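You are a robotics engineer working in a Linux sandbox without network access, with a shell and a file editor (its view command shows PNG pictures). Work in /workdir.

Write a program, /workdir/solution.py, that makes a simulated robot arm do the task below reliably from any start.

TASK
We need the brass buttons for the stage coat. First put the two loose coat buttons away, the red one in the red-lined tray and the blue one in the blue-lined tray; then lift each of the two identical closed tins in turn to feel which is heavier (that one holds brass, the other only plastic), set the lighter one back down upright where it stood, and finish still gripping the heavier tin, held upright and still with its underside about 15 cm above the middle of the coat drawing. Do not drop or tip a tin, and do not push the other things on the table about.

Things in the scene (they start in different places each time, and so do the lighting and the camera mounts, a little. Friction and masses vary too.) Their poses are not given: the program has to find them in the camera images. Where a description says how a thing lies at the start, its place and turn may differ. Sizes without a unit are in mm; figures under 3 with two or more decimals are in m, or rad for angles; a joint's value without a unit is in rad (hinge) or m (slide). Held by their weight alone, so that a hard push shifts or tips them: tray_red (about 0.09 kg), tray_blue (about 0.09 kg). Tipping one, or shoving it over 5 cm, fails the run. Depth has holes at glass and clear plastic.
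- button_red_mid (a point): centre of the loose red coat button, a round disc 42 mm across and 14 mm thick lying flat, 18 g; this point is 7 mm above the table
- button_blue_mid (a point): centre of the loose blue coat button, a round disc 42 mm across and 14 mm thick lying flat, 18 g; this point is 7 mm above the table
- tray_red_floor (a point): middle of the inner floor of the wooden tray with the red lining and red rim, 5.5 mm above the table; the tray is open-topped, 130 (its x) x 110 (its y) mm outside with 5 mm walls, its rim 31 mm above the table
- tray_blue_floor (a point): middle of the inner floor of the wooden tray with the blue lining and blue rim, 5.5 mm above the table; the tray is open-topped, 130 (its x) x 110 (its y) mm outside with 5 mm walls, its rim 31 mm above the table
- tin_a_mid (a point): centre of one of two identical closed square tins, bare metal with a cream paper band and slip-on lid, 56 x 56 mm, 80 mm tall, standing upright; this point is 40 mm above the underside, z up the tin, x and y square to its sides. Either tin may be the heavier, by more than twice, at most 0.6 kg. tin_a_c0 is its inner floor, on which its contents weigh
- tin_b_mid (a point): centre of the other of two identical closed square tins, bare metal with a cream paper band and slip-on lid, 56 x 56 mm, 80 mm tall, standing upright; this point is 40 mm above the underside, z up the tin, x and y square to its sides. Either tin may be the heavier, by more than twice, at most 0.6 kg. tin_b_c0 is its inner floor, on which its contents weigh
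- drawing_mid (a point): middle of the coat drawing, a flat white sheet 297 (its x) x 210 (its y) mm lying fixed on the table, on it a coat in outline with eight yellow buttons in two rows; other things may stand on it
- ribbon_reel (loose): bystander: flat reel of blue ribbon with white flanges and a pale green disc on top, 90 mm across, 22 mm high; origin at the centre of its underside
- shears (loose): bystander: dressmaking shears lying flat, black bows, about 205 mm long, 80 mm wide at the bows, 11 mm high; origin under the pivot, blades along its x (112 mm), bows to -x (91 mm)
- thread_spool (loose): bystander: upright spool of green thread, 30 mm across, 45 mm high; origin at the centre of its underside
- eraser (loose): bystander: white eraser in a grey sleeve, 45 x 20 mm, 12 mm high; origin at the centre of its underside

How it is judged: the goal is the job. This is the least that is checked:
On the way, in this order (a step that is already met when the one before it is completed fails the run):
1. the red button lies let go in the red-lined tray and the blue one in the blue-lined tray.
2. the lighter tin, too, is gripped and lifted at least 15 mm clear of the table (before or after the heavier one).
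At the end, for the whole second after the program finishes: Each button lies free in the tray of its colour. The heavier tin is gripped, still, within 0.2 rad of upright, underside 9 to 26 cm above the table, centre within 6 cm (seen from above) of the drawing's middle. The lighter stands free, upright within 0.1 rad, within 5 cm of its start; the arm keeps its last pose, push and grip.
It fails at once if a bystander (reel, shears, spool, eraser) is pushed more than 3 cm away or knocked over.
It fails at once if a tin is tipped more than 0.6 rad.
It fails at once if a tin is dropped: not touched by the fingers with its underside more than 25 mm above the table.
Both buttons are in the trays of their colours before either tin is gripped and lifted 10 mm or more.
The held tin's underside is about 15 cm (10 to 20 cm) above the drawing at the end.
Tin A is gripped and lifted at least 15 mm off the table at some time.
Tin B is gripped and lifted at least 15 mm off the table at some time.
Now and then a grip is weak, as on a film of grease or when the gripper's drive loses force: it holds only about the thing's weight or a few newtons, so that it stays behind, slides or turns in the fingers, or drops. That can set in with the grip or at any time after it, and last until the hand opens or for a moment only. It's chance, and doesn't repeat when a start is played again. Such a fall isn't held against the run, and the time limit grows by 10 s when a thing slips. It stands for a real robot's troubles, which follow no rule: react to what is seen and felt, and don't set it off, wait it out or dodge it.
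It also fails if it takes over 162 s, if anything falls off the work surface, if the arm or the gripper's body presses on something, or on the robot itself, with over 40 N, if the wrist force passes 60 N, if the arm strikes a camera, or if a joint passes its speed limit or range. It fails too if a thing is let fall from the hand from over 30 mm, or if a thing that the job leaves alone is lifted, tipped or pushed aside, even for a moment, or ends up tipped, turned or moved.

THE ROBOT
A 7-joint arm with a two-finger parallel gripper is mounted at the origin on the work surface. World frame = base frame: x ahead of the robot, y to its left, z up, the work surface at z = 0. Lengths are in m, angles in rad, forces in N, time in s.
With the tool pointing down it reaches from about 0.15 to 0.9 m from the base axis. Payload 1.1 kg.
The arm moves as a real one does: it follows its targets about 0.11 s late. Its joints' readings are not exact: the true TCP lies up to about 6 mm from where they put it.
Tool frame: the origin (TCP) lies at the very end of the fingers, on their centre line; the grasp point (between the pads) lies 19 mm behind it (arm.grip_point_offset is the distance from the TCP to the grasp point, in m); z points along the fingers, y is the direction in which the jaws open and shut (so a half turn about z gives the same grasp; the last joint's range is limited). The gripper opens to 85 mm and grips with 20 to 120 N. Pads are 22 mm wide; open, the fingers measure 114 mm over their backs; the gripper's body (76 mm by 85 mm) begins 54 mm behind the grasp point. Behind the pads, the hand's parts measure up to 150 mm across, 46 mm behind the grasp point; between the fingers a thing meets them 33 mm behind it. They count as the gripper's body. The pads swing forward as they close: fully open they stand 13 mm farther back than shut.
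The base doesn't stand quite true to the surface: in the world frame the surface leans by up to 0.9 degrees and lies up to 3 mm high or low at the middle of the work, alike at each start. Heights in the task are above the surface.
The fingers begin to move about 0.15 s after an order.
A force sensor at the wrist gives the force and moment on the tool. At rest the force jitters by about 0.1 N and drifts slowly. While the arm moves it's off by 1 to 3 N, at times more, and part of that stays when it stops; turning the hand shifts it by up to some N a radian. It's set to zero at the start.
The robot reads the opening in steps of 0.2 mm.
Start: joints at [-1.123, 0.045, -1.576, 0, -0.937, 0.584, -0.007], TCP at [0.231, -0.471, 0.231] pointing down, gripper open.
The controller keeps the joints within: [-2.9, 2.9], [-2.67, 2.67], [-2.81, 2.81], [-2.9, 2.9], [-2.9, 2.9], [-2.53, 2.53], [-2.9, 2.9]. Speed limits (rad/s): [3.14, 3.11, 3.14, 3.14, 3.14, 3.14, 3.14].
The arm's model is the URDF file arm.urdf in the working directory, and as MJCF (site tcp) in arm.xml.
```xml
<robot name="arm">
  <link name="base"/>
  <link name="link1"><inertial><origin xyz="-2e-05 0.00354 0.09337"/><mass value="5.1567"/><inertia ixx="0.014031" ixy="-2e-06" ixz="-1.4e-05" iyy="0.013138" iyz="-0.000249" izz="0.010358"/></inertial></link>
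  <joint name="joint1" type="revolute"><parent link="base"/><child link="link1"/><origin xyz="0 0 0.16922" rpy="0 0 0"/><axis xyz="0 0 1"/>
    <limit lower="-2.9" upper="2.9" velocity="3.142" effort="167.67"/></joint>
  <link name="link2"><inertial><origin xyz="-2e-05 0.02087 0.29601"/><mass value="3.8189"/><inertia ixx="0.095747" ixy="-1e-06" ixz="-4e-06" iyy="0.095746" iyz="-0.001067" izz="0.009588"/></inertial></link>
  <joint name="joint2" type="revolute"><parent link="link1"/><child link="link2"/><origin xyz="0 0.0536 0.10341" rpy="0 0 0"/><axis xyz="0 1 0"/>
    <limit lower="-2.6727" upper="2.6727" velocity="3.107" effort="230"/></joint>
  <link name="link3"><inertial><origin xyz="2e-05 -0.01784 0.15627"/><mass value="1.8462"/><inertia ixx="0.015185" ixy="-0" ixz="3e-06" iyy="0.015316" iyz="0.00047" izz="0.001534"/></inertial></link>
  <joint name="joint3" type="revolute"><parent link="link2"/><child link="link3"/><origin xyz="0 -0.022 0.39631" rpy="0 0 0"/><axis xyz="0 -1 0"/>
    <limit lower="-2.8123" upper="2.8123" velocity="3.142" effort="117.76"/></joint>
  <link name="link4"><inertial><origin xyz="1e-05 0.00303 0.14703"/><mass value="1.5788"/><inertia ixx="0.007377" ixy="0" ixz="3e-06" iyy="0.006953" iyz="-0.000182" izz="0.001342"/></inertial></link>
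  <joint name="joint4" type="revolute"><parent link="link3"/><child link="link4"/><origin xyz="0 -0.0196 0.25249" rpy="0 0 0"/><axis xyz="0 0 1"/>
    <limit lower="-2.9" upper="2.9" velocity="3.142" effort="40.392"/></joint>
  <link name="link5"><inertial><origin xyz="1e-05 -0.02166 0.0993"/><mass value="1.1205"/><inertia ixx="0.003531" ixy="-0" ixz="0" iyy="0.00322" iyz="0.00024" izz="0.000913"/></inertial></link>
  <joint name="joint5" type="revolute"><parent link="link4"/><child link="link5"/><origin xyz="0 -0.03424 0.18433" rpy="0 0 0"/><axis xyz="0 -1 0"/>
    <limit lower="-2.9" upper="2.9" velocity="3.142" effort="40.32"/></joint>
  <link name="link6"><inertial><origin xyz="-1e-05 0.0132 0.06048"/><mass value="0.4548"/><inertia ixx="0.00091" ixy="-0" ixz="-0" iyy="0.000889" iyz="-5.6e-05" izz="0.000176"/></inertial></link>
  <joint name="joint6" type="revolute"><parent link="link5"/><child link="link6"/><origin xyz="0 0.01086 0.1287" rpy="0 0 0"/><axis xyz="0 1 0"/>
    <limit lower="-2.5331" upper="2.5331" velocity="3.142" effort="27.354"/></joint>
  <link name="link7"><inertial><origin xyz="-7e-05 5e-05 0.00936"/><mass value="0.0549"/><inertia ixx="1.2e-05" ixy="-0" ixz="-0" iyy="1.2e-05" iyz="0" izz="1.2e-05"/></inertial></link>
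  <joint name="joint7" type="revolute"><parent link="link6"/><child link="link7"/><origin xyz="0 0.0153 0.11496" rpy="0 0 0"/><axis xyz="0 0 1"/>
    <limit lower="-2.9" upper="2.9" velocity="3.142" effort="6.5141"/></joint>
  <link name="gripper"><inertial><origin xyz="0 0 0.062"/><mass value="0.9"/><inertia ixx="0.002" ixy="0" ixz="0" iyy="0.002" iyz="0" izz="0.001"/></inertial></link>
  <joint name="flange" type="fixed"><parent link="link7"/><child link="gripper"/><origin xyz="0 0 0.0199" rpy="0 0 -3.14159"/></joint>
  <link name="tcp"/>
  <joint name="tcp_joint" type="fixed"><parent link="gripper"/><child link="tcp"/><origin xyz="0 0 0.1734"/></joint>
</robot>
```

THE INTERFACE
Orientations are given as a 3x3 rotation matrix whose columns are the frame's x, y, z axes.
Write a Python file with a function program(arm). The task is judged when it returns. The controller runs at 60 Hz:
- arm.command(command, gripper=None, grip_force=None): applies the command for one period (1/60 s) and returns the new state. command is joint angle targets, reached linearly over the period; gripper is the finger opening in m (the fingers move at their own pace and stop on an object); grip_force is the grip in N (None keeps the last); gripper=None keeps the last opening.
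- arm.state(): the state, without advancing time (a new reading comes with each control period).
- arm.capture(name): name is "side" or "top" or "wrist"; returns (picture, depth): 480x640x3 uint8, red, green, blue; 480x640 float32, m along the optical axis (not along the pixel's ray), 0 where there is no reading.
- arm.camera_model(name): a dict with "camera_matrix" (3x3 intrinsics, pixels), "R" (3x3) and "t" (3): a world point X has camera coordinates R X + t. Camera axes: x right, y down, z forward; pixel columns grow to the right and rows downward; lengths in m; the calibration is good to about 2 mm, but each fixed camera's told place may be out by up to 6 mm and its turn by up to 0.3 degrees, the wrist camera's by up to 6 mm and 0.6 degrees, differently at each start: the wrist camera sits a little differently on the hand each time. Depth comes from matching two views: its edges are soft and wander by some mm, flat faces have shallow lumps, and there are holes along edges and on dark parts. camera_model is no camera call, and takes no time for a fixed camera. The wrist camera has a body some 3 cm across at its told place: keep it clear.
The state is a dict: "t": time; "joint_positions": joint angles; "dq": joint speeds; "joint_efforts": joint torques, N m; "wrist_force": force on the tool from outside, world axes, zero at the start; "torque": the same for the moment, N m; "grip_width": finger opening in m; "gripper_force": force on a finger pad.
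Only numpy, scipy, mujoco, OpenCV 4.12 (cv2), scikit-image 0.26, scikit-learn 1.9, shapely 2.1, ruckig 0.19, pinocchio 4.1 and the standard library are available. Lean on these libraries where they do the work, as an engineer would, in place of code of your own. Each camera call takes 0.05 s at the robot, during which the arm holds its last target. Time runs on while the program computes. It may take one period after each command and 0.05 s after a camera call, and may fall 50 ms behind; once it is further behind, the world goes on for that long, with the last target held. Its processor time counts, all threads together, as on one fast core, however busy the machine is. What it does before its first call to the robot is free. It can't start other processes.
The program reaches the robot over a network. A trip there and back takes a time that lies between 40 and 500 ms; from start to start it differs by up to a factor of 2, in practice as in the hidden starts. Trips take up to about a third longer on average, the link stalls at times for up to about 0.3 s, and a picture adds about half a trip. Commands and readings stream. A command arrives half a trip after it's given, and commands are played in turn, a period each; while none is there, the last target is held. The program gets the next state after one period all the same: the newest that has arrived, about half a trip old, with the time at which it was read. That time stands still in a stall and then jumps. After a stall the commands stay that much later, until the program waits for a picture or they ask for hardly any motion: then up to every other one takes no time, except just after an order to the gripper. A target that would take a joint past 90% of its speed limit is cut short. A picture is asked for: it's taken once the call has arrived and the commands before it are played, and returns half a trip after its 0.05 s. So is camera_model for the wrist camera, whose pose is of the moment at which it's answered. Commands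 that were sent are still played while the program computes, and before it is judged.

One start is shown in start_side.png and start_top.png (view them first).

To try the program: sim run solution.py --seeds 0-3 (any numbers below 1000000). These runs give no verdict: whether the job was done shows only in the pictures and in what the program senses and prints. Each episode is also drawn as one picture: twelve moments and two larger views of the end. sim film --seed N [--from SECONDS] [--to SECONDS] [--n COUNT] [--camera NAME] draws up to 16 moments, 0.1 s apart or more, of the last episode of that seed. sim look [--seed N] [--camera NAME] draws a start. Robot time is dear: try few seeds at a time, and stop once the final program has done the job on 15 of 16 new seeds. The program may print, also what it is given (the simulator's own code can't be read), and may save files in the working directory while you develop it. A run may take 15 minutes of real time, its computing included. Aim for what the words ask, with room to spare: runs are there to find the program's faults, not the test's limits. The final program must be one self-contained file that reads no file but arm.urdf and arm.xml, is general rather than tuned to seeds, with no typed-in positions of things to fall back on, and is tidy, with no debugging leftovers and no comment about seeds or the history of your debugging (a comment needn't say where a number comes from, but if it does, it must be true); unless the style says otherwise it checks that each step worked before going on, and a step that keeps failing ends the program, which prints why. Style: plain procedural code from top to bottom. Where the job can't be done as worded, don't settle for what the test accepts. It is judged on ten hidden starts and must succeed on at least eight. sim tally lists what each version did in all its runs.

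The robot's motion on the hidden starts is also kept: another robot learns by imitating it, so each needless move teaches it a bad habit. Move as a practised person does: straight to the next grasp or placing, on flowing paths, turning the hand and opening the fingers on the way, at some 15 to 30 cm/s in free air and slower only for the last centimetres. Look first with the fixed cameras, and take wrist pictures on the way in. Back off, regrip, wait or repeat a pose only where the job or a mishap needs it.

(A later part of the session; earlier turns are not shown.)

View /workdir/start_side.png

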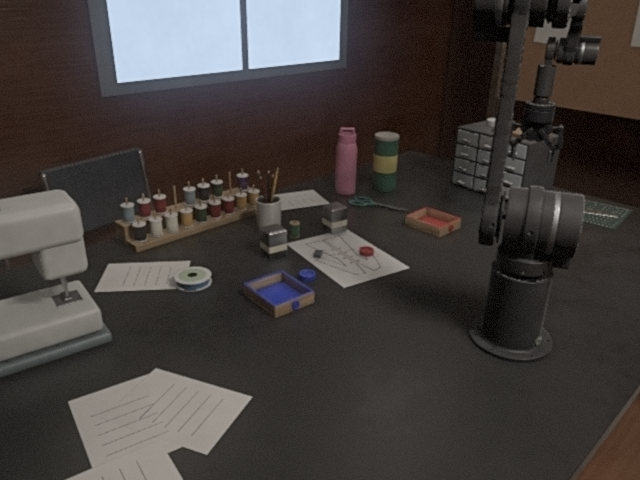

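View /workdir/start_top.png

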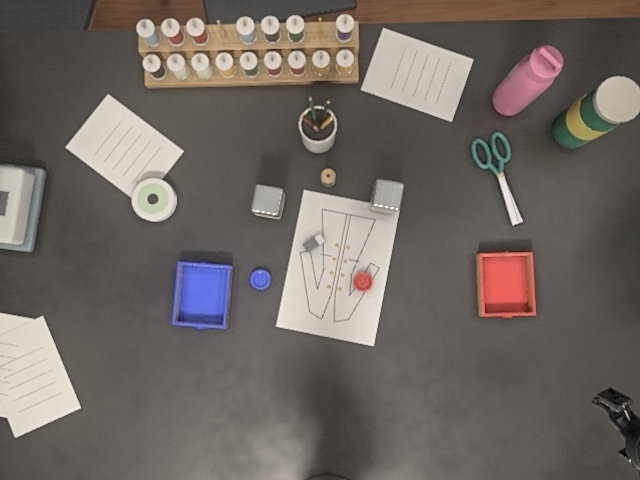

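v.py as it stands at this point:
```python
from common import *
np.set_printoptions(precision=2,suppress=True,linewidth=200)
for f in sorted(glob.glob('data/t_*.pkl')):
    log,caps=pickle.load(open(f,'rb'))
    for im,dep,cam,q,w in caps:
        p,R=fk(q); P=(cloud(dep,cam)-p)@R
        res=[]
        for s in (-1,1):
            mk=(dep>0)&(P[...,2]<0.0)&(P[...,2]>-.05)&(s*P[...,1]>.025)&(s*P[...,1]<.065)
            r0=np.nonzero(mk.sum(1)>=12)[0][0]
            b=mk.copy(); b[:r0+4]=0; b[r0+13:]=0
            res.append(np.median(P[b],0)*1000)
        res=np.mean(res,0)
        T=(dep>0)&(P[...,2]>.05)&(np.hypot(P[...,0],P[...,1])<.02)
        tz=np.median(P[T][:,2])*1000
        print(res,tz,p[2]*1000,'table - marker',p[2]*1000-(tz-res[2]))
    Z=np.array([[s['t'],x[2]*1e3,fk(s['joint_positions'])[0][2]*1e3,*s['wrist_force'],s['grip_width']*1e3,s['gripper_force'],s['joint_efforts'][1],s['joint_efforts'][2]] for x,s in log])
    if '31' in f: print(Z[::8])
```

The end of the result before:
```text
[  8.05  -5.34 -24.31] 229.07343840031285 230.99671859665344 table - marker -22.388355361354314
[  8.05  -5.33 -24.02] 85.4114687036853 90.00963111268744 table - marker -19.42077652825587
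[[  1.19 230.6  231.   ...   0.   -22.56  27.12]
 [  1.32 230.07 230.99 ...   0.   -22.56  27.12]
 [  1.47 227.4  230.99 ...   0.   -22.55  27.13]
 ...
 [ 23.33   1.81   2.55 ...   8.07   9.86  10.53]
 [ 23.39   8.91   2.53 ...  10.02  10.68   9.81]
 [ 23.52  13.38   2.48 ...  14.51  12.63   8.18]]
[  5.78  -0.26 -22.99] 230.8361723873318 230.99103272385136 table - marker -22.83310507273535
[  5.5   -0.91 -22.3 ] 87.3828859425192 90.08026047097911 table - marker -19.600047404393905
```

```bash
cd /workdir; sed -i 's/linewidth=200/linewidth=200,threshold=100000/' v.py; python v.py
```

```text
[  8.05  -5.34 -24.31] 229.07343840031285 230.99671859665344 table - marker -22.388355361354314
[  8.05  -5.33 -24.02] 85.4114687036853 90.00963111268744 table - marker -19.42077652825587
[[  1.19 230.6  231.    -0.09   0.09  -0.17  85.34   0.   -22.56  27.12]
 [  1.32 230.07 230.99  -0.11   0.36  -0.01  85.34   0.   -22.56  27.12]
 [  1.47 227.4  230.99   0.11   0.24   0.    85.34   0.   -22.55  27.13]
 [  1.57 221.52 231.     0.02   0.1   -0.18  85.34   0.   -22.56  27.12]
 [  1.65 212.09 230.99   0.03   0.21   0.02  85.34   0.   -22.56  27.13]
 [  1.78 199.33 231.     0.05   0.14  -0.11  85.34   0.   -22.56  27.12]
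 [  1.98 183.93 231.05   0.07   0.11  -0.01  85.34   0.   -37.53  14.22]
 [  2.09 166.88 230.07   0.44  -0.33  -0.12  85.34   0.   -40.46  11.48]
 [  2.23 149.36 225.46   2.04   0.49  -0.21  85.34   0.   -40.94  11.41]
 [  2.44 132.62 211.91  -0.92  -1.58   0.5   85.34   0.   -39.2   10.47]
 [  2.47 117.79 209.77   0.33  -1.15   0.19  85.34   0.   -38.65  10.57]
 [  2.53 105.82 203.52  -0.66   1.36   0.75  85.34   0.   -36.86  10.92]
 [  2.67  97.27 188.96   0.29   0.37   2.82  85.34   0.   -32.18  11.96]
 [  2.93  92.26 158.88  -0.91  -0.92   1.86  85.34   0.   -33.77   8.29]
 [  3.07  90.26 143.27  -0.9   -0.19  -0.89  85.34   0.   -18.92  14.53]
 [  3.24  90.   122.48   0.21   1.74  -2.29  85.34   0.    -9.47  16.86]
 [  3.37  90.   110.34  -1.13   0.04  -1.54  85.34   0.    -7.62  17.27]
 [  3.39  90.   108.23   0.8   -0.29  -0.41  85.34   0.    -7.49  17.32]
 [  5.01  88.92  90.01  -0.09   0.53  -0.08  85.34   0.    -8.42  15.58]
 [  5.14  81.51  90.01   0.05   0.3    0.03  85.34   0.    -8.24  15.58]
 [  5.29  66.3   90.01  -0.14   0.41   0.01  85.34   0.    -8.04  15.58]
 [  5.39  46.44  90.01  -0.04   0.43  -0.07  85.34   0.    -7.91  15.57]
 [  5.5   27.28  90.01   0.05   0.31  -0.03  85.34   0.    -7.77  15.57]
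 [  5.73  13.86  87.91  -0.03   0.91   0.06  85.01   0.     9.61  15.12]
 [  5.86   8.42  81.78   0.43   0.17   0.85  85.01   0.    14.84  11.41]
 [  5.99   8.    66.09  -1.05  -0.65   0.38  85.01   0.    12.33  13.13]
 [  6.08   8.    53.76   0.74  -0.77   1.36  85.01   0.    11.79  13.97]
 [  6.21   8.    33.71  -0.08   0.95   0.48  85.01   0.     8.13  15.34]
 [  6.33   8.    18.5   -0.2    0.34  -1.24  85.01   0.     3.27  16.14]
 [  6.47   8.     9.69   0.19   0.41  -0.71  85.01   0.     1.02  16.13]
 [  6.66   8.     8.17   0.18   0.37   0.01  85.01   0.     5.46  14.96]
 [  6.8    8.     8.18   0.21   0.55  -0.08  85.01   0.     6.3   15.11]
 [  6.93   8.     8.18   0.19   0.57   0.04  85.01   0.     7.52  15.15]
 [  7.07   7.42   8.12   0.36   0.43   0.04  85.01   0.     6.68  15.19]
 [  7.19   6.75   8.    -0.06   0.49   0.12  85.01   0.     6.5   15.22]
 [  7.22   6.08   7.99   0.22   0.63   0.14  85.01   0.     6.53  15.23]
 [  7.35   5.42   7.97   0.08   0.27   0.05  85.01   0.     6.64  15.26]
 [  7.42   4.75   7.97   0.04   0.34   0.    85.01   0.     6.66  15.29]
 [  7.56   4.08   7.97   0.03   0.3    0.02  85.01   0.     7.99  14.78]
 [  7.85   3.42   6.76  -0.08   0.68   0.09  85.01   0.     6.63  13.97]
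 [  7.98   2.75   6.     0.17   0.22   0.37  85.01   0.     6.66  13.9 ]
 [  8.14   2.08   5.19   0.3    0.43   0.33  85.01   0.     6.65  13.85]
 [  8.28   1.42   4.52  -0.1    0.48   0.12  85.01   0.     6.63  13.83]
 [  8.36   0.75   4.1    0.12   0.25   0.08  85.01   0.     6.61  13.82]
 [  8.49   0.08   3.48   0.32   0.54  -0.03  85.01   0.     6.63  13.8 ]
 [  8.67  -0.58   2.69  -0.13   0.58   0.06  85.01   0.     6.6   13.76]
 [  8.8   -1.25   2.01   0.11   0.39  -0.05  85.01   0.     6.55  13.76]
 [  8.93  -1.92   1.34  -0.16   0.45  -0.09  85.01   0.     6.53  13.72]
 [  9.07  -2.58   0.67   0.11   0.5    0.03  85.01   0.     6.51  13.71]
 [  9.2   -3.25   0.01   0.32   0.45   0.31  85.01   0.     6.49  13.69]
 [  9.34  -3.92  -0.7   -0.04   0.33   0.11  85.01   0.     6.47  13.66]
 [  9.45  -4.58  -1.24   0.02   0.52   0.12  85.01   0.     6.45  13.65]
 [  9.58  -5.25  -1.91   0.1    0.64   0.35  85.01   0.     6.08  13.72]
 [  9.72  -5.92  -2.49   0.4    0.26   0.12  85.01   0.     6.54  13.57]
 [  9.86  -6.58  -3.15   0.15   0.38   0.25  85.01   0.     6.41  13.58]
 [  9.93  -7.25  -3.49  -0.07   0.46   0.08  85.01   0.     6.38  13.58]
 [ 10.06  -7.92  -4.16   0.3    0.48   0.17  85.01   0.     5.95  13.66]
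 [ 10.25  -8.58  -4.69   0.32   0.28   0.23  85.01   0.     6.72  13.4 ]
 [ 10.38  -9.25  -5.35   0.41   0.27   0.18  85.01   0.     6.34  13.51]
 [ 10.52  -9.92  -6.04   0.4    0.15   0.16  85.01   0.     6.28  13.49]
 [ 10.67 -10.58  -6.79   0.13   0.48   0.16  85.01   0.     6.27  13.46]
 [ 10.8  -11.25  -7.46   0.02   0.59   0.07  85.01   0.     6.25  13.44]
 [ 10.93 -11.92  -8.12   0.28   0.42   0.24  85.01   0.     6.24  13.42]
 [ 11.03 -12.58  -8.62   0.19   0.41   0.32  85.01   0.     6.22  13.4 ]
 [ 11.17 -13.25  -9.29   0.38   0.26   0.03  85.01   0.     6.2   13.38]
 [ 11.33 -13.92 -10.06  -0.98   1.13   5.04  85.01   2.51   6.63  12.63]
 [ 11.47 -12.09 -10.2   -3.2    2.1   15.4   85.01   7.7    9.06  10.89]
 [ 11.55  -5.48 -10.26  -4.42   2.68  21.05  85.01  10.37  10.03   9.93]
 [ 11.68   0.21 -10.36  -6.35   3.43  29.81  85.01  14.87  11.9    8.39]
 [ 11.82   1.09 -10.45  -8.12   4.57  38.93  85.01  19.41  13.81   6.86]
 [ 11.96   1.54 -10.54 -10.03   5.49  48.87  85.01  24.24  15.86   5.25]
 [ 12.09   3.19 -10.59 -11.06   5.61  55.29  85.01  27.51  13.53   5.45]
 [ 12.26   5.95 -10.18   1.19   0.43   9.61  85.01   4.77 -16.79  19.42]
 [ 12.4    9.14  -7.05   0.02   0.12   0.37  85.01   0.   -13.94  26.61]
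 [ 12.53  11.89  -1.32   0.08   0.16   0.71  85.01   0.    -9.62  23.12]
 [ 12.63  13.54   0.06   0.18   0.48   0.27  83.66   0.   -13.3   24.41]
 [ 12.77  14.     1.16  -0.3    0.1    0.33  65.86   0.   -15.06  25.28]
 [ 12.91  14.     3.72   0.7    0.45  -0.06  44.69   0.   -14.62  25.22]
 [ 13.04  14.     7.    -0.07   0.47   0.48  42.     0.   -13.76  25.12]
 [ 13.19  14.    10.62  -0.     0.62   0.12  42.     0.   -12.81  24.96]
 [ 13.28  14.    12.32   0.59   0.87   0.03  42.     0.   -12.42  24.87]
 [ 13.42  14.    13.72   0.14   0.24  -0.05  42.     0.   -12.35  24.87]
 [ 13.56  14.    13.99   0.26   0.47   0.13  42.     0.   -12.87  25.11]
 [ 13.69  14.    13.97   0.33   0.48   0.01  42.     0.   -12.69  25.11]
 [ 13.84  13.83  13.97   0.26   0.41  -0.17  42.     0.   -12.67  25.15]
 [ 13.95  13.17  13.98   0.25   0.42   0.05  42.     0.   -12.67  25.19]
 [ 14.08  12.5   13.98   0.3    0.54   0.06  42.     0.   -12.67  25.23]
 [ 14.26  11.83  13.98   0.26   0.29   0.    42.     0.   -12.67  25.29]
 [ 14.39  11.17  13.98   0.37   0.48  -0.09  42.     0.   -12.67  25.33]
 [ 14.5   10.5   13.98   0.24   0.58  -0.12  42.     0.    -9.53  24.23]
 [ 14.67   9.83  13.97   0.22   0.51  -0.01  42.     0.    -1.76  21.16]
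 [ 14.8    9.17  14.2    0.36   0.37  -0.12  42.     0.     4.38  18.57]
 [ 14.92   8.5   14.25   0.1    0.63  -0.03  42.     0.     8.21  15.3 ]
 [ 15.05   7.83  13.44   0.12   0.54   0.11  42.     0.     6.83  13.57]
 [ 15.15   7.17  12.13   0.06  -0.06  -0.11  42.     0.     6.54  14.18]
 [ 15.28   6.5   10.77   0.1    0.62  -0.31  42.     0.     6.61  14.14]
 [ 15.46   5.83   9.6    0.21   0.3    0.08  42.     0.     6.72  14.01]
 [ 15.52   5.17   9.27   0.3    0.52   0.09  42.     0.     6.73  13.99]
 [ 15.63   4.5    8.64   0.05   0.22  -0.19  42.     0.     6.73  13.96]
 [ 15.83   3.83   7.6    0.16   0.35  -0.04  42.     0.     6.71  13.94]
 [ 15.97   3.17   6.93  -0.01   0.37   0.2   42.     0.     6.7   13.91]
 [ 16.1    2.5    6.26  -0.04   0.13   0.07  42.     0.     6.68  13.89]
 [ 16.23   1.83   5.63  -0.17   0.47   0.16  42.     0.     6.66  13.87]
 [ 16.36   1.17   4.97   0.06   0.42   0.05  42.     0.     6.65  13.85]
 [ 16.48   0.5    4.34  -0.07   0.16   0.11  42.     0.     6.62  13.83]
 [ 16.62  -0.17   3.68   0.35   0.5    0.19  42.     0.     6.21  13.92]
 [ 16.79  -0.83   2.98   0.04   0.42   0.15  42.     0.     6.72  13.73]
 [ 16.89  -1.5    2.48   0.39   0.45   0.09  42.     0.     6.35  13.83]
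 [ 17.02  -2.17   1.88   0.05   0.38   0.18  42.     0.     6.62  13.73]
 [ 17.21  -2.83   1.02  -1.     1.23   4.43  42.     2.21   6.9   13.12]
 [ 17.32  -1.01   0.89  -3.98   2.53  14.87  42.     7.35   9.05  11.47]
 [ 17.44   5.6    0.81  -6.58   3.84  24.47  42.    12.1   11.06   9.95]
 [ 17.58  11.3    0.73  -8.43   4.96  33.38  42.    16.58  12.81   8.23]
 [ 17.72  12.17   0.68 -10.5    6.04  42.28  42.    21.05  14.74   6.6 ]
 [ 17.84  12.3    0.63 -12.58   6.97  50.98  42.    25.31  16.57   5.1 ]
 [ 17.98  12.79   0.6  -13.56   7.23  56.56  42.    28.07  13.16   5.73]
 [ 18.08  13.61   0.73  -5.19   3.86  32.99  42.    16.36 -11.27  12.76]
 [ 18.22  14.56   1.91   0.23   0.52   0.21  42.     0.   -16.94  27.59]
 [ 18.34  15.37   7.26   0.71   0.8    0.36  42.     0.    -9.87  24.3 ]
 [ 18.44  15.86  10.4    0.27   0.63   0.59  42.     0.   -10.63  23.78]
 [ 18.57  16.    11.32  -0.14   0.31   0.02  32.42   0.   -13.43  25.17]
 [ 18.8   16.    12.84   0.27   0.36  -0.13   0.17   0.   -13.53  25.23]
 [ 18.93  16.    13.95   0.25   0.13   0.21   0.     0.   -13.29  25.22]
 [ 19.07  16.    14.96   0.09   0.11  -0.18   0.     0.   -13.07  25.18]
 [ 19.19  16.    15.63   0.13   0.23  -0.07   0.     0.   -12.95  25.16]
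 [ 19.32  16.    15.97   0.26   0.21  -0.12   0.     0.   -12.89  25.15]
 [ 19.34  16.    15.99   0.21   0.37  -0.17   0.     0.   -12.93  25.16]
 [ 19.43  16.    16.     0.46   0.29   0.01   0.     0.   -13.04  25.21]
 [ 19.56  15.83  16.     0.24   0.21  -0.16   0.     0.   -12.98  25.21]
 [ 19.81  15.17  16.     0.22   0.05  -0.     0.     0.   -12.92  25.21]
 [ 19.94  14.5   16.     0.19   0.28  -0.17   0.     0.   -12.89  25.21]
 [ 20.12  13.83  16.     0.09   0.26  -0.04   0.     0.   -12.87  25.21]
 [ 20.24  13.17  16.     0.16   0.15  -0.17   0.     0.   -12.85  25.21]
 [ 20.35  12.5   16.     0.28   0.15  -0.09   0.     0.   -12.83  25.21]
 [ 20.49  11.83  16.     0.24   0.31  -0.01   0.     0.    -9.68  24.08]
 [ 20.62  11.17  16.     0.18   0.17  -0.28   0.     0.    -3.75  21.67]
 [ 20.81  10.5   16.29  -0.08   0.11   0.     0.     0.     7.63  16.95]
 [ 20.92   9.83  16.19  -0.1    0.13  -0.26   0.     0.     7.72  13.51]
 [ 20.98   9.17  15.64   0.31   0.25   0.02   0.     0.     7.09  13.54]
 [ 21.12   8.5   13.83   0.19   0.57  -0.12   0.     0.     6.57  14.29]
 [ 21.32   7.83  12.03  -0.02   0.27   0.08   0.     0.     6.71  14.11]
 [ 21.42   7.17  11.4    0.27   0.51   0.3    0.     0.     6.76  14.07]
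 [ 21.55   6.5   10.65   0.06   0.69   0.26   0.     0.     6.79  14.02]
 [ 21.68   5.83   9.95   0.42   0.4    0.43   0.     0.     6.78  14.  ]
 [ 21.83   5.17   9.18   0.3    0.43   0.47   0.     0.     6.76  13.98]
 [ 21.97   4.5    8.51   0.02   0.38  -0.01   0.     0.     6.74  13.95]
 [ 22.12   3.83   7.75   0.34   0.61  -0.06   0.     0.     6.72  13.93]
 [ 22.25   3.17   7.09   0.54   0.45   0.17   0.     0.     6.7   13.91]
 [ 22.4    2.5    6.34   0.09   0.6    0.19   0.     0.     6.69  13.89]
 [ 22.51   1.83   5.8    0.14   0.2    0.26   0.     0.     6.67  13.87]
 [ 22.64   1.17   5.13  -0.04   0.12   0.47   0.     0.     6.65  13.85]
 [ 22.77   0.5    4.51   0.18   0.44   0.45   0.     0.     6.63  13.83]
 [ 22.9   -0.17   3.84   0.49   0.51   0.31   0.     0.     6.61  13.81]
 [ 23.05  -0.83   3.09   0.16   0.68  -0.     0.     0.     6.58  13.79]
 [ 23.2   -1.29   2.62  -1.17   1.33   7.79   0.     3.76   8.08  12.17]
 [ 23.33   1.81   2.55  -3.43   2.18  16.6    0.     8.07   9.86  10.53]
 [ 23.39   8.91   2.53  -4.25   2.41  20.32   0.    10.02  10.68   9.81]
 [ 23.52  13.38   2.48  -6.36   3.36  29.41   0.    14.51  12.63   8.18]]
[  5.78  -0.26 -22.99] 230.8361723873318 230.99103272385136 table - marker -22.83310507273535
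[  5.5   -0.91 -22.3 ] 87.3828859425192 90.08026047097911 table - marker -19.600047404393905
```

```bash
cd /workdir; cat > solution.py <<'E'
"""Put two coat buttons in their trays, weigh two tins by hand, and hold the heavier over the drawing.

The top camera lays out the scene; the wrist camera, calibrated against the fingertips, measures
each thing from just above it. The link is too slow and the arm too stiff to feel for the table,
so heights come from the wrist camera. A pose is (x, y, z, yaw) of the TCP, tool pointing down.
"""
import cv2
import mujoco
import numpy as np
import ruckig
from scipy.spatial.transform import Rotation

cv2.setNumThreads(1)

# Things
BUTTON_WIDTH, BUTTON_HEIGHT = 0.042, 0.014
TIN_WIDTH, TIN_HEIGHT = 0.056, 0.080
TRAY_SIZE, TRAY_FLOOR, TRAY_RIM = np.array([0.130, 0.110]), 0.0055, 0.031
SHEET_SIZE = np.array([0.297, 0.210])

# Hand
FULL_OPENING, BUTTON_OPENING, RELEASE_OPENING = 0.085, 0.066, 0.056
BUTTON_FORCE, TIN_FORCE = 20.0, 25.0
PAD_HALF_WIDTH = 0.011
PAD_MARK_Z = -0.0223      # tool z of the strip of open pad that calibrate_wrist_camera measures

# Motion
RATE = 60
FAST, NEAR, SLOW = 0.28, 0.20, 0.05
TURN_SPEED, ACCELERATION, JERK = 1.5, 0.9, 7.0
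BUTTON_HOVER, TIN_HOVER = 0.085, 0.125    # TCP above the table for wrist pictures
BUTTON_GRASP, TIN_GRASP = 0.0035, 0.040   # TCP above the thing's underside
WEIGH_LIFT, SHOW_HEIGHT = 0.035, 0.150
ATTEMPTS = 4

MODEL = mujoco.MjModel.from_xml_path("arm.xml")
DATA = mujoco.MjData(MODEL)
MOVING_JOINTS = [0, 1, 2, 3, 4, 6]        # joint 6 keeps its start value, which fixes the posture
ROWS, COLUMNS = np.mgrid[:480, :640].astype(np.float32)

robot = {}    # commanded joints and pose, readings so far, wrist camera mount
scene = {}    # where things are, in the frame of the arm's own readings


class GiveUp(Exception):
    """A step has failed for good."""


# ---------------------------------------------------------------- kinematics and motion

def tool_frame(joints):
    DATA.qpos[:] = joints
    mujoco.mj_kinematics(MODEL, DATA)
    return DATA.site_xpos[0].copy(), DATA.site_xmat[0].reshape(3, 3).copy()


def solve_joints(joints, pose):
    """Newton steps from nearby joint angles to the pose."""
    c, s = np.cos(pose[3]), np.sin(pose[3])
    goal = np.array([[c, s, 0], [s, -c, 0], [0, 0, -1]])
    joints, jacobian = joints.copy(), np.zeros((6, 7))
    for _ in range(2):
        position, axes = tool_frame(joints)
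        mujoco.mj_comPos(MODEL, DATA)
        mujoco.mj_jacSite(MODEL, DATA, jacobian[:3], jacobian[3:], 0)
        error = np.r_[pose[:3] - position, Rotation.from_matrix(goal @ axes.T).as_rotvec()]
        joints[MOVING_JOINTS] += np.linalg.solve(jacobian[:, MOVING_JOINTS], error)
    return joints


def step(arm, pose, opening=None, force=None):
    robot["joints"], robot["pose"] = solve_joints(robot["joints"], pose), np.array(pose)
    state = arm.command(robot["joints"], opening, force)
    robot["states"].append(state)
    return state


def hold(arm, seconds, opening=None, force=None):
    if opening is not None:
        step(arm, robot["pose"], opening, force)
    for _ in range(round(seconds * RATE)):
        step(arm, robot["pose"])


def leg_profile(change, speed):
    """Jerk-limited progress from 0 to 1 along a straight leg, and the periods it takes to speed up."""
    length = max(np.linalg.norm(change[:3]), abs(change[3]) * speed / TURN_SPEED)
    request, trajectory = ruckig.InputParameter(1), ruckig.Trajectory(1)
    request.current_position, request.target_position = [0.0], [length]
    request.max_velocity, request.max_acceleration, request.max_jerk = [speed], [ACCELERATION], [JERK]
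    ruckig.Ruckig(1).calculate(request, trajectory)
    times = np.linspace(0, trajectory.duration, int(np.ceil(trajectory.duration * RATE)) + 1)
    progress = np.diff([trajectory.at_time(t)[0][0] / length for t in times])
    return progress, int(np.argmax(progress > 0.995 * progress.max())) + 1


def blended_path(legs):
    """One pose per period through legs of (pose, speed); each leg starts as the last one slows."""
    steps, corner, last_ramp = np.zeros((0, 4)), robot["pose"], 0
    for pose, speed in legs:
        change = pose - corner
        if np.abs(change).max() < 2e-4:
            continue
        progress, ramp = leg_profile(change, speed)
        begin = len(steps) - min(last_ramp, ramp)
        steps = np.vstack([steps, np.zeros((begin + len(progress) - len(steps), 4))])
        steps[begin:] += np.outer(progress, change)
        corner, last_ramp = pose, ramp
    return robot["pose"] + np.cumsum(np.vstack([np.zeros(4), steps]), axis=0)


def move(arm, legs, opening=None, trouble=None):
    """Follow the legs, setting the opening once under way. Brakes and returns False on trouble."""
    path = blended_path(legs)
    start_z, place, pace, fine = path[0, 2], 0.0, 1.0, True
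    while place < len(path) - 1 and pace > 0:
        place = min(place + pace, len(path) - 1)
        i = min(int(place), len(path) - 2)
        pose = path[i] + (place - i) * (path[i + 1] - path[i])
        state = step(arm, pose, opening if abs(pose[2] - start_z) > 0.045 or i > len(path) / 2 else None)
        if fine and trouble and trouble(state):
            fine = False
        if not fine:
            pace -= 1 / (0.25 * RATE)
    return fine


def at_height(pose, z):
    return np.array([pose[0], pose[1], z, pose[3]])


def route(goal, hang=0.0):
    """Legs up, across and down to the goal, clear of what lies between; a load hangs below the TCP."""
    start, points = robot["pose"], scene["obstacles"]
    line = goal[:2] - start[:2]
    if np.linalg.norm(line) < 0.01 and abs(goal[3] - start[3]) < 0.1:
        return [(goal, NEAR)]
    along = np.clip((points[:, :2] - start[:2]) @ line / max(line @ line, 1e-9), 0, 1)
    near = np.linalg.norm(points[:, :2] - start[:2] - np.outer(along, line), axis=1) < 0.075
    clear = max(points[near, 2].max(initial=0.0) + 0.035, 0.070) + hang
    return [(at_height(start, max(start[2], clear)), FAST), (at_height(goal, max(goal[2], clear)), FAST),
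            (goal, FAST)]


def landing(goal):
    """Legs straight down to the goal, slow for the last centimetre."""
    return [(at_height(goal, goal[2] + 0.010), NEAR), (goal, SLOW)]


def hand_clearance(points, pose, opening):
    """Least sideways gap between the hand at the pose and the points that reach up to its parts."""
    c, s = np.cos(pose[3]), np.sin(pose[3])
    local = (points - pose[:3]) @ np.array([[c, s, 0], [s, -c, 0], [0, 0, 1]])
    parts = [  # centre x, centre y, half x, half y, height of the underside above the TCP
        (0, 0, 0.012, opening / 2 + 0.015, 0.0), (0, 0, 0.020, opening / 2 + 0.024, 0.030),
        (0, 0, 0.020, 0.075, 0.050), (0, 0, 0.038, 0.043, 0.070),
        (*robot["camera_place"][:2], 0.022, 0.022, -robot["camera_place"][2] - 0.025)]
    gap = np.inf
    for x, y, half_x, half_y, underside in parts:
        beside = np.abs(local[local[:, 2] > underside - 0.004, :2] - [x, y]) - [half_x, half_y]
        gap = min(gap, np.where(beside.max(1) > 0, np.linalg.norm(np.maximum(beside, 0), axis=1),
                                beside.max(1)).min(initial=np.inf))
    return gap


def choose_yaw(position, yaws, opening, points, enough=0.025):
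    """The yaw that gives the hand enough room for the least turn, within the last joint's range."""
    points = points[np.linalg.norm(points[:, :2] - position[:2], axis=1) < 0.15]
    bearing = np.arctan2(position[1], position[0])
    yaws = [yaw for yaw in yaws if abs(yaw - bearing) < 2.5]
    return max(yaws, key=lambda yaw: min(hand_clearance(points, np.r_[position, yaw], opening), enough)
               - 0.004 * abs(yaw - robot["pose"][3]))


def any_yaws():
    return robot["pose"][3] + np.radians(np.arange(-180, 181, 15))


def square_yaws(yaw):
    return yaw + np.pi / 2 * np.arange(-4, 5)


# ---------------------------------------------------------------- seeing

def point_cloud(depth, matrix, axes, place):
    """Per-pixel points for a camera with these axes (columns) at this place."""
    rays = np.dstack([(COLUMNS - np.float32(matrix[0, 2])) / np.float32(matrix[0, 0]) * depth,
                      (ROWS - np.float32(matrix[1, 2])) / np.float32(matrix[1, 1]) * depth, depth])
    return cv2.transform(rays, np.c_[axes, place])


def fit_plane(points):
    """(a, b, c) of z = a x + b y + c through the bulk of the points."""
    points = points[::max(1, len(points) // 3000)].astype(float)
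    design = np.c_[points[:, :2], np.ones(len(points))]
    residual = points[:, 2] - np.median(points[:, 2])
    for _ in range(6):
        keep = np.abs(residual) <= 3 * np.median(np.abs(residual))
        plane = np.linalg.lstsq(design[keep], points[keep, 2], rcond=None)[0]
        residual = points[:, 2] - design @ plane
    return plane


def plane_z(plane, point):
    return plane[0] * point[..., 0] + plane[1] * point[..., 1] + plane[2]


def colour_mask(picture, colour):
    red, green, blue = cv2.split(picture.astype(np.float32))
    if colour == "red":
        return (red - green > np.maximum(0.3 * red, 20)) & (np.abs(green - blue) < 0.3 * (red - green))
    return blue - np.maximum(red, green) > np.maximum(0.22 * blue, 18)


def tidy_mask(mask, close, open_):
    """Fill gaps narrower than `close` pixels, then drop parts narrower than `open_`."""
    mask = mask.astype(np.uint8)
    for operation, size in ((cv2.MORPH_CLOSE, close), (cv2.MORPH_OPEN, open_)):
        mask = cv2.morphologyEx(mask, operation, cv2.getStructuringElement(cv2.MORPH_ELLIPSE, (size, size)))
    return mask > 0


def blobs(mask, least_pixels):
    _, labels, stats, _ = cv2.connectedComponentsWithStats(mask.astype(np.uint8))
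    return [labels == i for i in range(1, len(stats)) if stats[i, cv2.CC_STAT_AREA] >= least_pixels]


def bounding_rectangle(points):
    """Centre, sides (longer first) and yaw of the longer side of the points seen from above."""
    centre, sides, angle = cv2.minAreaRect(points[:, :2].astype(np.float32) * 1000)
    yaw = np.radians(angle) + (np.pi / 2 if sides[1] > sides[0] else 0)
    return np.array(centre) / 1000, np.sort(sides)[::-1] / 1000, (yaw + np.pi / 2) % np.pi - np.pi / 2


def look_from_top(arm):
    picture, depth = arm.capture("top")
    camera = arm.camera_model("top")
    place = -camera["R"].T @ camera["t"] + scene["top_offset"]
    valid = depth > 0
    weight = cv2.blur(valid.astype(np.float32), (3, 3))
    depth = cv2.blur(depth, (3, 3)) / np.maximum(weight, 1e-3)
    points = point_cloud(depth, camera["camera_matrix"], camera["R"].T, place)
    reach = np.hypot(points[..., 0], points[..., 1])
    valid &= (reach > 0.15) & (reach < 0.9)
    plane = fit_plane(points[valid & (np.abs(points[..., 2]) < 0.035)])
    return {"picture": picture, "points": points, "valid": valid, "plane": plane,
            "height": points[..., 2] - plane_z(plane, points)}


def look_from_wrist(arm):
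    hold(arm, 0.12)
    picture, depth = arm.capture("wrist")
    position, axes = tool_frame(arm.state()["joint_positions"])
    points = point_cloud(depth, robot["camera_matrix"], axes @ robot["camera_axes"],
                         position + axes @ robot["camera_place"])
    valid = depth > 0
    ground = valid & (np.abs(points[..., 2] - plane_z(scene["plane"], points)) < 0.025)
    ground &= ~colour_mask(picture, "red") & ~colour_mask(picture, "blue")
    plane = fit_plane(points[ground]) if ground.sum() > 5000 else scene["plane"]
    return {"picture": picture, "points": points, "valid": valid, "plane": plane, "tcp": position,
            "axes": axes, "height": points[..., 2] - plane_z(plane, points)}


def calibrate_wrist_camera(arm):
    """Read the camera's told mount, then shift it so that the open pads appear where they are."""
    camera = arm.camera_model("wrist")
    _, depth = arm.capture("wrist")
    position, axes = tool_frame(arm.state()["joint_positions"])
    robot["camera_matrix"], robot["camera_axes"] = camera["camera_matrix"], axes.T @ camera["R"].T
    place = axes.T @ (-camera["R"].T @ camera["t"] - position)
    x, y, z = cv2.split(point_cloud(depth, robot["camera_matrix"], robot["camera_axes"], place))
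    seen = []
    for side in (-1, 1):
        pad = (depth > 0) & (z < 0) & (z > -0.05) & (np.abs(side * y - 0.045) < 0.02)
        rows = np.flatnonzero(pad.sum(axis=1) >= 12)
        if len(rows) < 30:
            raise GiveUp("the wrist camera does not see the fingers")
        mark_z = np.median(z[pad & (ROWS >= rows[0] + 4) & (ROWS < rows[0] + 13)])
        middle = pad & (np.abs(z - mark_z + 0.006) < 0.010)
        seen.append([np.percentile(x[middle], 88), side * np.percentile(side * y[middle], 20), mark_z])
    robot["camera_place"] = place + [PAD_HALF_WIDTH, 0, PAD_MARK_Z] - np.mean(seen, axis=0)


def find_tray(view, colour):
    mask = colour_mask(view["picture"], colour) & view["valid"] & (view["height"] < 0.05)
    for blob in blobs(tidy_mask(mask, 7, 27), 1500):
        centre, sides, yaw = bounding_rectangle(view["points"][blob & view["valid"]])
        if np.abs(sides - TRAY_SIZE).max() < 0.025:
            return np.r_[centre, plane_z(view["plane"], centre), yaw]
    raise GiveUp(f"the {colour} tray is not to be seen")


def find_button(view, colour, in_detail):
    """Middle of the button's underside, or None. Wrist depth also tells it from its tray's lining."""
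    mask = colour_mask(view["picture"], colour) & view["valid"]
    if in_detail:
        mask = tidy_mask(mask & (view["height"] > 0.009) & (view["height"] < 0.026), 9, 25)
    else:
        mask = tidy_mask(mask & (view["height"] < 0.05), 3, 9)
    best, least_misfit = None, 0.022
    for blob in blobs(mask, 1500 if in_detail else 120):
        blob &= view["valid"]
        centre, sides, _ = bounding_rectangle(view["points"][blob])
        misfit = np.abs(sides - BUTTON_WIDTH).sum()
        if misfit < least_misfit:
            raised = any(in_tray(centre, tray) for tray in scene["trays"].values())
            best = np.r_[centre, plane_z(view["plane"], centre) + (TRAY_FLOOR if raised else 0)]
            least_misfit = misfit
    return best


def in_tray(point, tray):
    c, s = np.cos(tray[3]), np.sin(tray[3])
    return bool(np.all(np.abs(np.array([[c, s], [-s, c]]) @ (point[:2] - tray[:2])) < TRAY_SIZE / 2 - 0.012))


def find_tins(view):
    """(x, y, z of the underside, yaw) of each upright tin, best fit first."""
    found = []
    for blob in blobs(tidy_mask(view["valid"] & (view["height"] > 0.062) & (view["height"] < 0.105), 3, 7), 350):
        blob &= view["valid"]
        top = np.percentile(view["height"][blob], 65)
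        lid = blob & (np.abs(view["height"] - top) < 0.008)
        centre, sides, yaw = bounding_rectangle(view["points"][lid])
        tint = np.median(view["picture"][lid], axis=0)
        misfit = np.abs(sides - TIN_WIDTH).sum() + abs(top - TIN_HEIGHT)
        if misfit < 0.028 and np.ptp(tint) < 0.25 * tint.max():
            found.append((misfit, np.r_[centre, plane_z(view["plane"], centre), yaw]))
    return [tin for _, tin in sorted(found, key=lambda item: item[0])]


def find_drawing(view):
    """Middle of the white sheet that has yellow dots on it."""
    red, green, blue = cv2.split(view["picture"].astype(np.float32))
    flat = view["valid"] & (np.abs(view["height"]) < 0.015)
    grey = cv2.medianBlur(view["picture"].min(axis=2), 7).astype(np.float32)
    dots = flat & (green - blue > 0.15 * green) & (red > green) & (green > 0.6 * red) & (blue < 0.75 * grey)
    dots &= grey > np.percentile(grey[flat], 75)
    if dots.sum() < 8:
        raise GiveUp("the coat drawing is not to be seen")
    row, column = np.unravel_index(np.argmax(cv2.GaussianBlur(dots.astype(np.float32), (0, 0), 15)), dots.shape)
    white = np.median(grey[np.hypot(ROWS - row, COLUMNS - column) < 30])
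    for share in (0.75, 0.85, 0.92):
        for blob in blobs(tidy_mask((grey > share * white) & (view["height"] < 0.03), 5, 15), 5000):
            centre, sides, _ = bounding_rectangle(view["points"][blob & flat])
            if (cv2.dilate(blob.astype(np.uint8), np.ones((41, 41)))[row, column]
                    and np.abs(sides - SHEET_SIZE).max() < 0.03):
                return np.r_[centre, plane_z(view["plane"], centre)]
    return view["points"][row, column].astype(float)    # the dots run down the middle of the coat


def standing_points(view, least_height, stride):
    """Points on things that stand on the table, thinned out."""
    mask = view["valid"] & (view["height"] > least_height) & (view["height"] < 0.30)
    mask = cv2.erode(mask.astype(np.uint8), np.ones((2, 2))) > 0
    return view["points"][::stride, ::stride][mask[::stride, ::stride]].astype(float)


def away_from(points, centre, radius):
    return points[np.linalg.norm(points[:, :2] - centre[:2], axis=1) > radius]


def survey(arm):
    """Lay out the scene from the top camera, with the arm at its start pose."""
    view = look_from_top(arm)
    scene["plane"] = view["plane"]
    scene["obstacles"] = away_from(standing_points(view, 0.017, 2), robot["pose"], 0.14)
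    scene["trays"] = {colour: find_tray(view, colour) for colour in ("red", "blue")}
    scene["buttons"] = {colour: find_button(view, colour, False) for colour in ("red", "blue")}
    scene["tins"] = find_tins(view)[:2]
    scene["drawing"] = find_drawing(view)
    if len(scene["tins"]) < 2 or any(button is None for button in scene["buttons"].values()):
        raise GiveUp("two tins and two buttons are not to be seen")


def align_scene(offset):
    """Move all that the top camera saw by its offset from what the wrist camera sees."""
    scene["top_offset"] += offset
    scene["obstacles"] += offset
    scene["plane"][2] += offset[2] - scene["plane"][:2] @ offset[:2]
    for thing in [*scene["trays"].values(), *scene["buttons"].values(), *scene["tins"], scene["drawing"]]:
        thing[:3] += offset


def stand_back_and_look(arm):
    """Take the arm out of the top camera's way and look at the whole table."""
    move(arm, route(robot["start_pose"]), FULL_OPENING)
    hold(arm, 0.12)
    return look_from_top(arm)


# ---------------------------------------------------------------- gripping

def holding(state, width):
    return abs(state["grip_width"] - width) < 0.008 and state["gripper_force"] > 8


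def pressing(state):
    return state["wrist_force"][2] > 12


def close_on(arm, width, force):
    """Close the fingers and tell whether they hold something of this width."""
    hold(arm, 0.3, 0.0, force)
    for _ in range(2 * RATE):
        state = step(arm, robot["pose"])
        if holding(state, width) and state["gripper_force"] > 0.7 * force:
            return True
        if state["grip_width"] < width - 0.008:
            break
    return False


def wrist_load():
    """Upward force on the tool over the last third of a second."""
    return np.mean([state["wrist_force"][2] for state in robot["states"][-RATE // 3:]])


# ---------------------------------------------------------------- buttons

def put_button_away(arm, colour):
    tray, spot = scene["trays"][colour], scene["buttons"][colour]
    for _ in range(ATTEMPTS):
        # Look at it from just above.
        yaw = choose_yaw(spot + [0, 0, BUTTON_GRASP], any_yaws(), BUTTON_OPENING,
                         away_from(scene["obstacles"], spot, 0.030))
        move(arm, route(np.r_[spot + [0, 0, BUTTON_HOVER], yaw]), BUTTON_OPENING)
        view = look_from_wrist(arm)
        button = find_button(view, colour, True)
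        if button is None:
            print(f"the {colour} button is not below the hand; looking for it")
            spot = find_button(stand_back_and_look(arm), colour, False)
            spot = tray[:3].copy() if spot is None else spot
            continue
        if in_tray(button, tray):
            return
        if not scene["top_offset"].any():
            align_scene(button - spot)
        spot = button

        # Pick it up.
        others = np.vstack([scene["obstacles"], low_points(view)])
        grasp = button + [0, 0, BUTTON_GRASP]
        grasp = np.r_[grasp, choose_yaw(grasp, any_yaws(), BUTTON_OPENING, away_from(others, button, 0.030), 0.012)]
        above = at_height(grasp, button[2] + 0.045)
        far = np.linalg.norm(grasp[:2] - robot["pose"][:2]) > 0.03 or abs(grasp[3] - yaw) > 0.3
        legs = route(above) if far else [(above, NEAR)]
        if not (move(arm, legs + landing(grasp), trouble=pressing) and close_on(arm, BUTTON_WIDTH, BUTTON_FORCE)):
            print(f"no grip on the {colour} button")
            hold(arm, 0.4, BUTTON_OPENING)
            continue

        # Lay it in the tray, jaws roughly along the tray's length.
        place = tray[:3] + [0, 0, TRAY_FLOOR + BUTTON_GRASP + 0.004]
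        lengthwise = [yaw for yaw in any_yaws() if abs(np.sin(yaw - tray[3])) > 0.75]
        place = np.r_[place, choose_yaw(place, lengthwise, RELEASE_OPENING, scene["obstacles"], 0.008)]
        carried_from = len(robot["states"])
        legs = route(at_height(place, place[2] + 0.04), BUTTON_GRASP) + landing(place)
        if not move(arm, legs, trouble=lambda state: state["grip_width"] < BUTTON_WIDTH - 0.008):
            print(f"the {colour} button slipped out")
            spot = where_lost(carried_from, BUTTON_WIDTH)
            continue
        hold(arm, 0.25, RELEASE_OPENING)
        button = find_button(look_from_wrist(arm), colour, True)
        if button is not None and in_tray(button, tray):
            print(f"the {colour} button lies in its tray")
            return
        print(f"the {colour} button did not arrive in its tray")
        spot = where_lost(carried_from, BUTTON_WIDTH) if button is None else button
    raise GiveUp(f"the {colour} button could not be put in its tray")


def low_points(view):
    """What the wrist camera sees standing on the table, without the fingers."""
    points = standing_points(view, 0.008, 5)
    return points[points[:, 2] < view["tcp"][2] - 0.025]


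def where_lost(since, width):
    """The spot on the table below the hand when it last held the thing."""
    states = robot["states"][since:]
    held = [state for state in states if holding(state, width)] or states[:1]
    position, _ = tool_frame(held[-1]["joint_positions"])
    return np.r_[position[:2], plane_z(scene["plane"], position)]


# ---------------------------------------------------------------- tins

def nearest_tin(view, index):
    """The tin in view that is nearest to where this one was, unless it is the other one."""
    tins = [tin for tin in find_tins(view) if np.linalg.norm(tin[:2] - scene["tins"][1 - index][:2]) > 0.04]
    return min(tins, key=lambda tin: np.linalg.norm(tin[:2] - scene["tins"][index][:2]), default=None)


def tin_in_hand(arm):
    """How far the lid has sunk below its place in a sound grasp, and its tilt; None if it has gone."""
    view = look_from_wrist(arm)
    local = (view["points"][::2, ::2][view["valid"][::2, ::2]] - view["tcp"]) @ view["axes"]
    lid = local[(np.abs(local[:, :2]).max(axis=1) < 0.017) & (np.abs(local[:, 2] + 0.02) < 0.03)]
    if len(lid) < 300 or arm.state()["grip_width"] < TIN_WIDTH - 0.008:
        return None
    plane = fit_plane(lid)
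    return plane[2] + TIN_HEIGHT - TIN_GRASP, np.arctan(np.hypot(plane[0], plane[1]))


def firmly_held(arm, seat):
    return seat is not None and seat[0] < 0.006 and seat[1] < 0.08 and holding(arm.state(), TIN_WIDTH)


def grip_tin(arm, index):
    """Go to the tin and grip it. Returns the wrist's load with the hand empty, or None."""
    tin = scene["tins"][index]
    others = away_from(scene["obstacles"], tin, 0.050)
    yaw = choose_yaw(tin[:3] + [0, 0, TIN_GRASP], square_yaws(tin[3]), FULL_OPENING, others)
    move(arm, route(np.r_[tin[:3] + [0, 0, TIN_HOVER], yaw]), FULL_OPENING)
    seen = nearest_tin(look_from_wrist(arm), index)
    if seen is None:
        print("the tin is not below the hand; looking for it")
        seen = nearest_tin(stand_back_and_look(arm), index)
        if seen is None:
            raise GiveUp("a tin is no longer standing upright on the table")
        scene["tins"][index] = seen
        return None
    scene["tins"][index] = seen
    grasp = seen[:3] + [0, 0, TIN_GRASP]
    grasp = np.r_[grasp, choose_yaw(grasp, square_yaws(seen[3]), FULL_OPENING, away_from(others, seen, 0.050), 0.010)]
    far = np.linalg.norm(grasp[:2] - robot["pose"][:2]) > 0.02 or abs(grasp[3] - yaw) > 0.3
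    above = at_height(grasp, robot["pose"][2] if far else seen[2] + TIN_HEIGHT + 0.005)
    robot["grasp"], descent_from = grasp, len(robot["states"])
    if move(arm, [(above, NEAR)] + landing(grasp), trouble=pressing):
        empty = np.mean([state["wrist_force"][2] for state in robot["states"][descent_from:][:RATE // 6]])
        if close_on(arm, TIN_WIDTH, TIN_FORCE):
            return empty
    print("no grip on the tin")
    hold(arm, 0.45, FULL_OPENING)
    return None


def set_tin_down(arm, seat):
    """Lower the tin onto the spot it was lifted from, allowing for how it sits, and let go."""
    sunk, tilt = seat
    goal = robot["grasp"] + [0, 0, 0.001 + max(sunk, 0) + TIN_WIDTH / 2 * np.sin(tilt), 0]
    if np.linalg.norm(goal[:2] - robot["pose"][:2]) > 0.01:
        move(arm, route(at_height(goal, goal[2] + 0.03), TIN_GRASP + sunk) + landing(goal), trouble=pressing)
    elif robot["pose"][2] > goal[2]:
        move(arm, landing(goal) if robot["pose"][2] > goal[2] + 0.012 else [(goal, SLOW)], trouble=pressing)
    hold(arm, 0.45, FULL_OPENING)


def lift_and_weigh(arm, index):
    """Lift the tin clear of the table. Returns its weight and how it sits in the hand."""
    for _ in range(ATTEMPTS):
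        empty = grip_tin(arm, index)
        if empty is None:
            continue
        move(arm, [(robot["grasp"] + [0, 0, WEIGH_LIFT, 0], NEAR)])
        seat = tin_in_hand(arm)
        hold(arm, 0.35)
        weight = empty - wrist_load()
        print("DBG", seat, weight, empty, arm.state()["grip_width"], arm.state()["gripper_force"])
        if firmly_held(arm, seat):
            return weight, seat
        print("the tin slipped while it was lifted")
        set_tin_down(arm, seat or (WEIGH_LIFT, 0.0))
    raise GiveUp("a tin could not be lifted")


def show_tin(arm, index):
    """Carry the lifted tin over the drawing, and see that it is still firmly held."""
    for _ in range(ATTEMPTS):
        carried_from = len(robot["states"])
        goal = np.r_[scene["drawing"] + [0, 0, SHOW_HEIGHT + TIN_GRASP], robot["pose"][3]]
        others = away_from(scene["obstacles"], scene["tins"][index], 0.055)
        scene["obstacles"], everything = others, scene["obstacles"]
        legs = route(goal, TIN_GRASP)
        scene["obstacles"] = everything
        move(arm, legs, trouble=lambda state: state["grip_width"] < TIN_WIDTH - 0.008)
        seat = tin_in_hand(arm)
        print("DBG", seat)
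        if firmly_held(arm, seat):
            return
        if seat is None:
            print("the tin slipped out")
            scene["tins"][index][:3] = where_lost(carried_from, TIN_WIDTH)
        else:
            print("the tin is slipping; setting it down to grip it afresh")
            set_tin_down(arm, seat)
        lift_and_weigh(arm, index)
    raise GiveUp("the heavier tin could not be held over the drawing")


# ---------------------------------------------------------------- the job

def do_job(arm):
    state = arm.state()
    position, axes = tool_frame(state["joint_positions"])
    start = np.r_[position, np.arctan2(axes[1, 0], axes[0, 0])]
    robot.update(joints=np.array(state["joint_positions"]), pose=start, start_pose=start, states=[state])
    scene["top_offset"] = np.zeros(3)
    survey(arm)
    calibrate_wrist_camera(arm)

    def walk(first, second):
        stops = [start, scene["buttons"][first], scene["trays"][first], scene["buttons"][second]]
        return sum(np.linalg.norm(a[:2] - b[:2]) for a, b in zip(stops, stops[1:]))

    for colour in min(("red", "blue"), ("blue", "red"), key=lambda order: walk(*order)):
        put_button_away(arm, colour)

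    scene["tins"].sort(key=lambda tin: np.linalg.norm(tin[:2] - robot["pose"][:2]))
    first_weight, seat = lift_and_weigh(arm, 0)
    set_tin_down(arm, seat)
    second_weight, seat = lift_and_weigh(arm, 1)
    print(f"the tins weigh {first_weight:.2f} N and {second_weight:.2f} N")
    heavier = int(second_weight > first_weight)
    if heavier == 0:
        set_tin_down(arm, seat)
        lift_and_weigh(arm, 0)
    show_tin(arm, heavier)
    print("done: the heavier tin is held over the drawing")


def program(arm):
    try:
        do_job(arm)
    except GiveUp as reason:
        print(f"stopped: {reason}")
E
cat > off.py <<'E'
import solution as S, pickle, glob, numpy as np, time, cv2
np.set_printoptions(precision=3,suppress=True,linewidth=200)
class Fake:
    def __init__(s,d): s.d=d
    def capture(s,n): return s.d[n][:2]
    def camera_model(s,n): return s.d[n][2]
    def state(s): return {'joint_positions':s.d['q']}
for f in sorted(glob.glob('data/c*.pkl')):
    a=Fake(pickle.load(open(f,'rb')))
    S.robot['pose']=np.array([.231,-.471,.23,-1.1]); S.scene['top_offset']=np.zeros(3)
    t=time.process_time(); S.survey(a); t=time.process_time()-t; S.calibrate_wrist_camera(a)
    print(f,round(t,3),S.robot['camera_place']*1000,len(S.scene['obstacles']))
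    for k in('trays','buttons','tins','drawing'): print('  ',k,S.scene[k])
    print('   ntins',len(S.find_tins(S.look_from_top(a))))
E
python off.py
```

```text
data/c0_1290.pkl 0.155 [  83.633  -17.177 -143.491] 1477
   trays {'red': array([ 0.38 ,  0.274,  0.011, -0.255]), 'blue': array([ 0.493, -0.357,  0.006, -0.275])}
   buttons {'red': array([ 0.475, -0.102,  0.008]), 'blue': array([0.444, 0.139, 0.01 ])}
   tins [array([ 0.692, -0.108,  0.005,  0.012]), array([ 0.653,  0.141,  0.007, -1.553])]
   drawing [ 0.546 -0.017  0.007]
   ntins 3
data/c1_1292.pkl 0.06 [  78.568  -16.922 -140.198] 1675
   trays {'red': array([ 0.382, -0.36 ,  0.014,  0.029]), 'blue': array([ 0.362,  0.273,  0.017, -0.199])}
   buttons {'red': array([0.494, 0.134, 0.014]), 'blue': array([ 0.421, -0.12 ,  0.015])}
   tins [array([ 0.626, -0.148,  0.012,  0.317]), array([0.617, 0.171, 0.013, 1.168])]
   drawing [0.514 0.022 0.014]
   ntins 2
data/c2_1289.pkl 0.057 [  81.295  -12.252 -142.005] 1503
   trays {'red': array([ 0.394, -0.272,  0.002,  0.267]), 'blue': array([ 0.461,  0.33 ,  0.008, -0.046])}
   buttons {'red': array([ 0.471, -0.07 ,  0.003]), 'blue': array([0.479, 0.181, 0.006])}
   tins [array([ 0.647,  0.071,  0.002, -1.354]), array([ 0.634, -0.2  , -0.001,  0.21 ])]
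   drawing [0.532 0.093 0.004]
   ntins 3
data/c3_1288.pkl 0.057 [  81.799  -18.29  -140.866] 1433
   trays {'red': array([ 0.452,  0.326,  0.005, -0.312]), 'blue': array([ 0.464, -0.227, -0.   ,  0.155])}
   buttons {'red': array([0.444, 0.154, 0.003]), 'blue': array([ 0.428, -0.076,  0.002])}
   tins [array([ 0.674, -0.137, -0.002,  0.247]), array([ 0.651,  0.134,  0.   , -0.392])]
   drawing [ 0.536 -0.037  0.   ]
   ntins 2
data/c4_1796.pkl 0.057 [  78.504  -16.686 -148.092] 1619
   trays {'red': array([ 0.511,  0.333,  0.006, -0.262]), 'blue': array([ 0.447, -0.375,  0.002, -0.185])}
   buttons {'red': array([ 0.524, -0.103,  0.003]), 'blue': array([0.463, 0.169, 0.006])}
   tins [array([ 0.687, -0.148, -0.   ,  0.07 ]), array([ 0.647,  0.133,  0.002, -1.43 ])]
   drawing [0.512 0.086 0.004]
   ntins 2
data/c5_1799.pkl 0.056 [  75.496  -17.891 -145.378] 1559
   trays {'red': array([ 0.454, -0.336,  0.003, -0.107]), 'blue': array([ 0.523,  0.398,  0.008, -0.265])}
   buttons {'red': array([0.475, 0.148, 0.006]), 'blue': array([ 0.485, -0.024,  0.005])}
   tins [array([ 0.676,  0.127,  0.003, -1.493]), array([ 0.665, -0.157,  0.001,  0.087])]
   drawing [ 0.512 -0.034  0.004]
   ntins 2
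Traceback (most recent call last):
  File "/workdir/off.py", line 11, in <module>
    t=time.process_time(); S.survey(a); t=time.process_time()-t; S.calibrate_wrist_camera(a)
                           ~~~~~~~~^^^
  File "/workdir/solution.py", line 371, in survey
    scene["drawing"] = find_drawing(view)
                       ~~~~~~~~~~~~^^^^^^
  File "/workdir/solution.py", line 340, in find_drawing
    raise GiveUp("the coat drawing is not to be seen")
solution.GiveUp: the coat drawing is not to be seen
```

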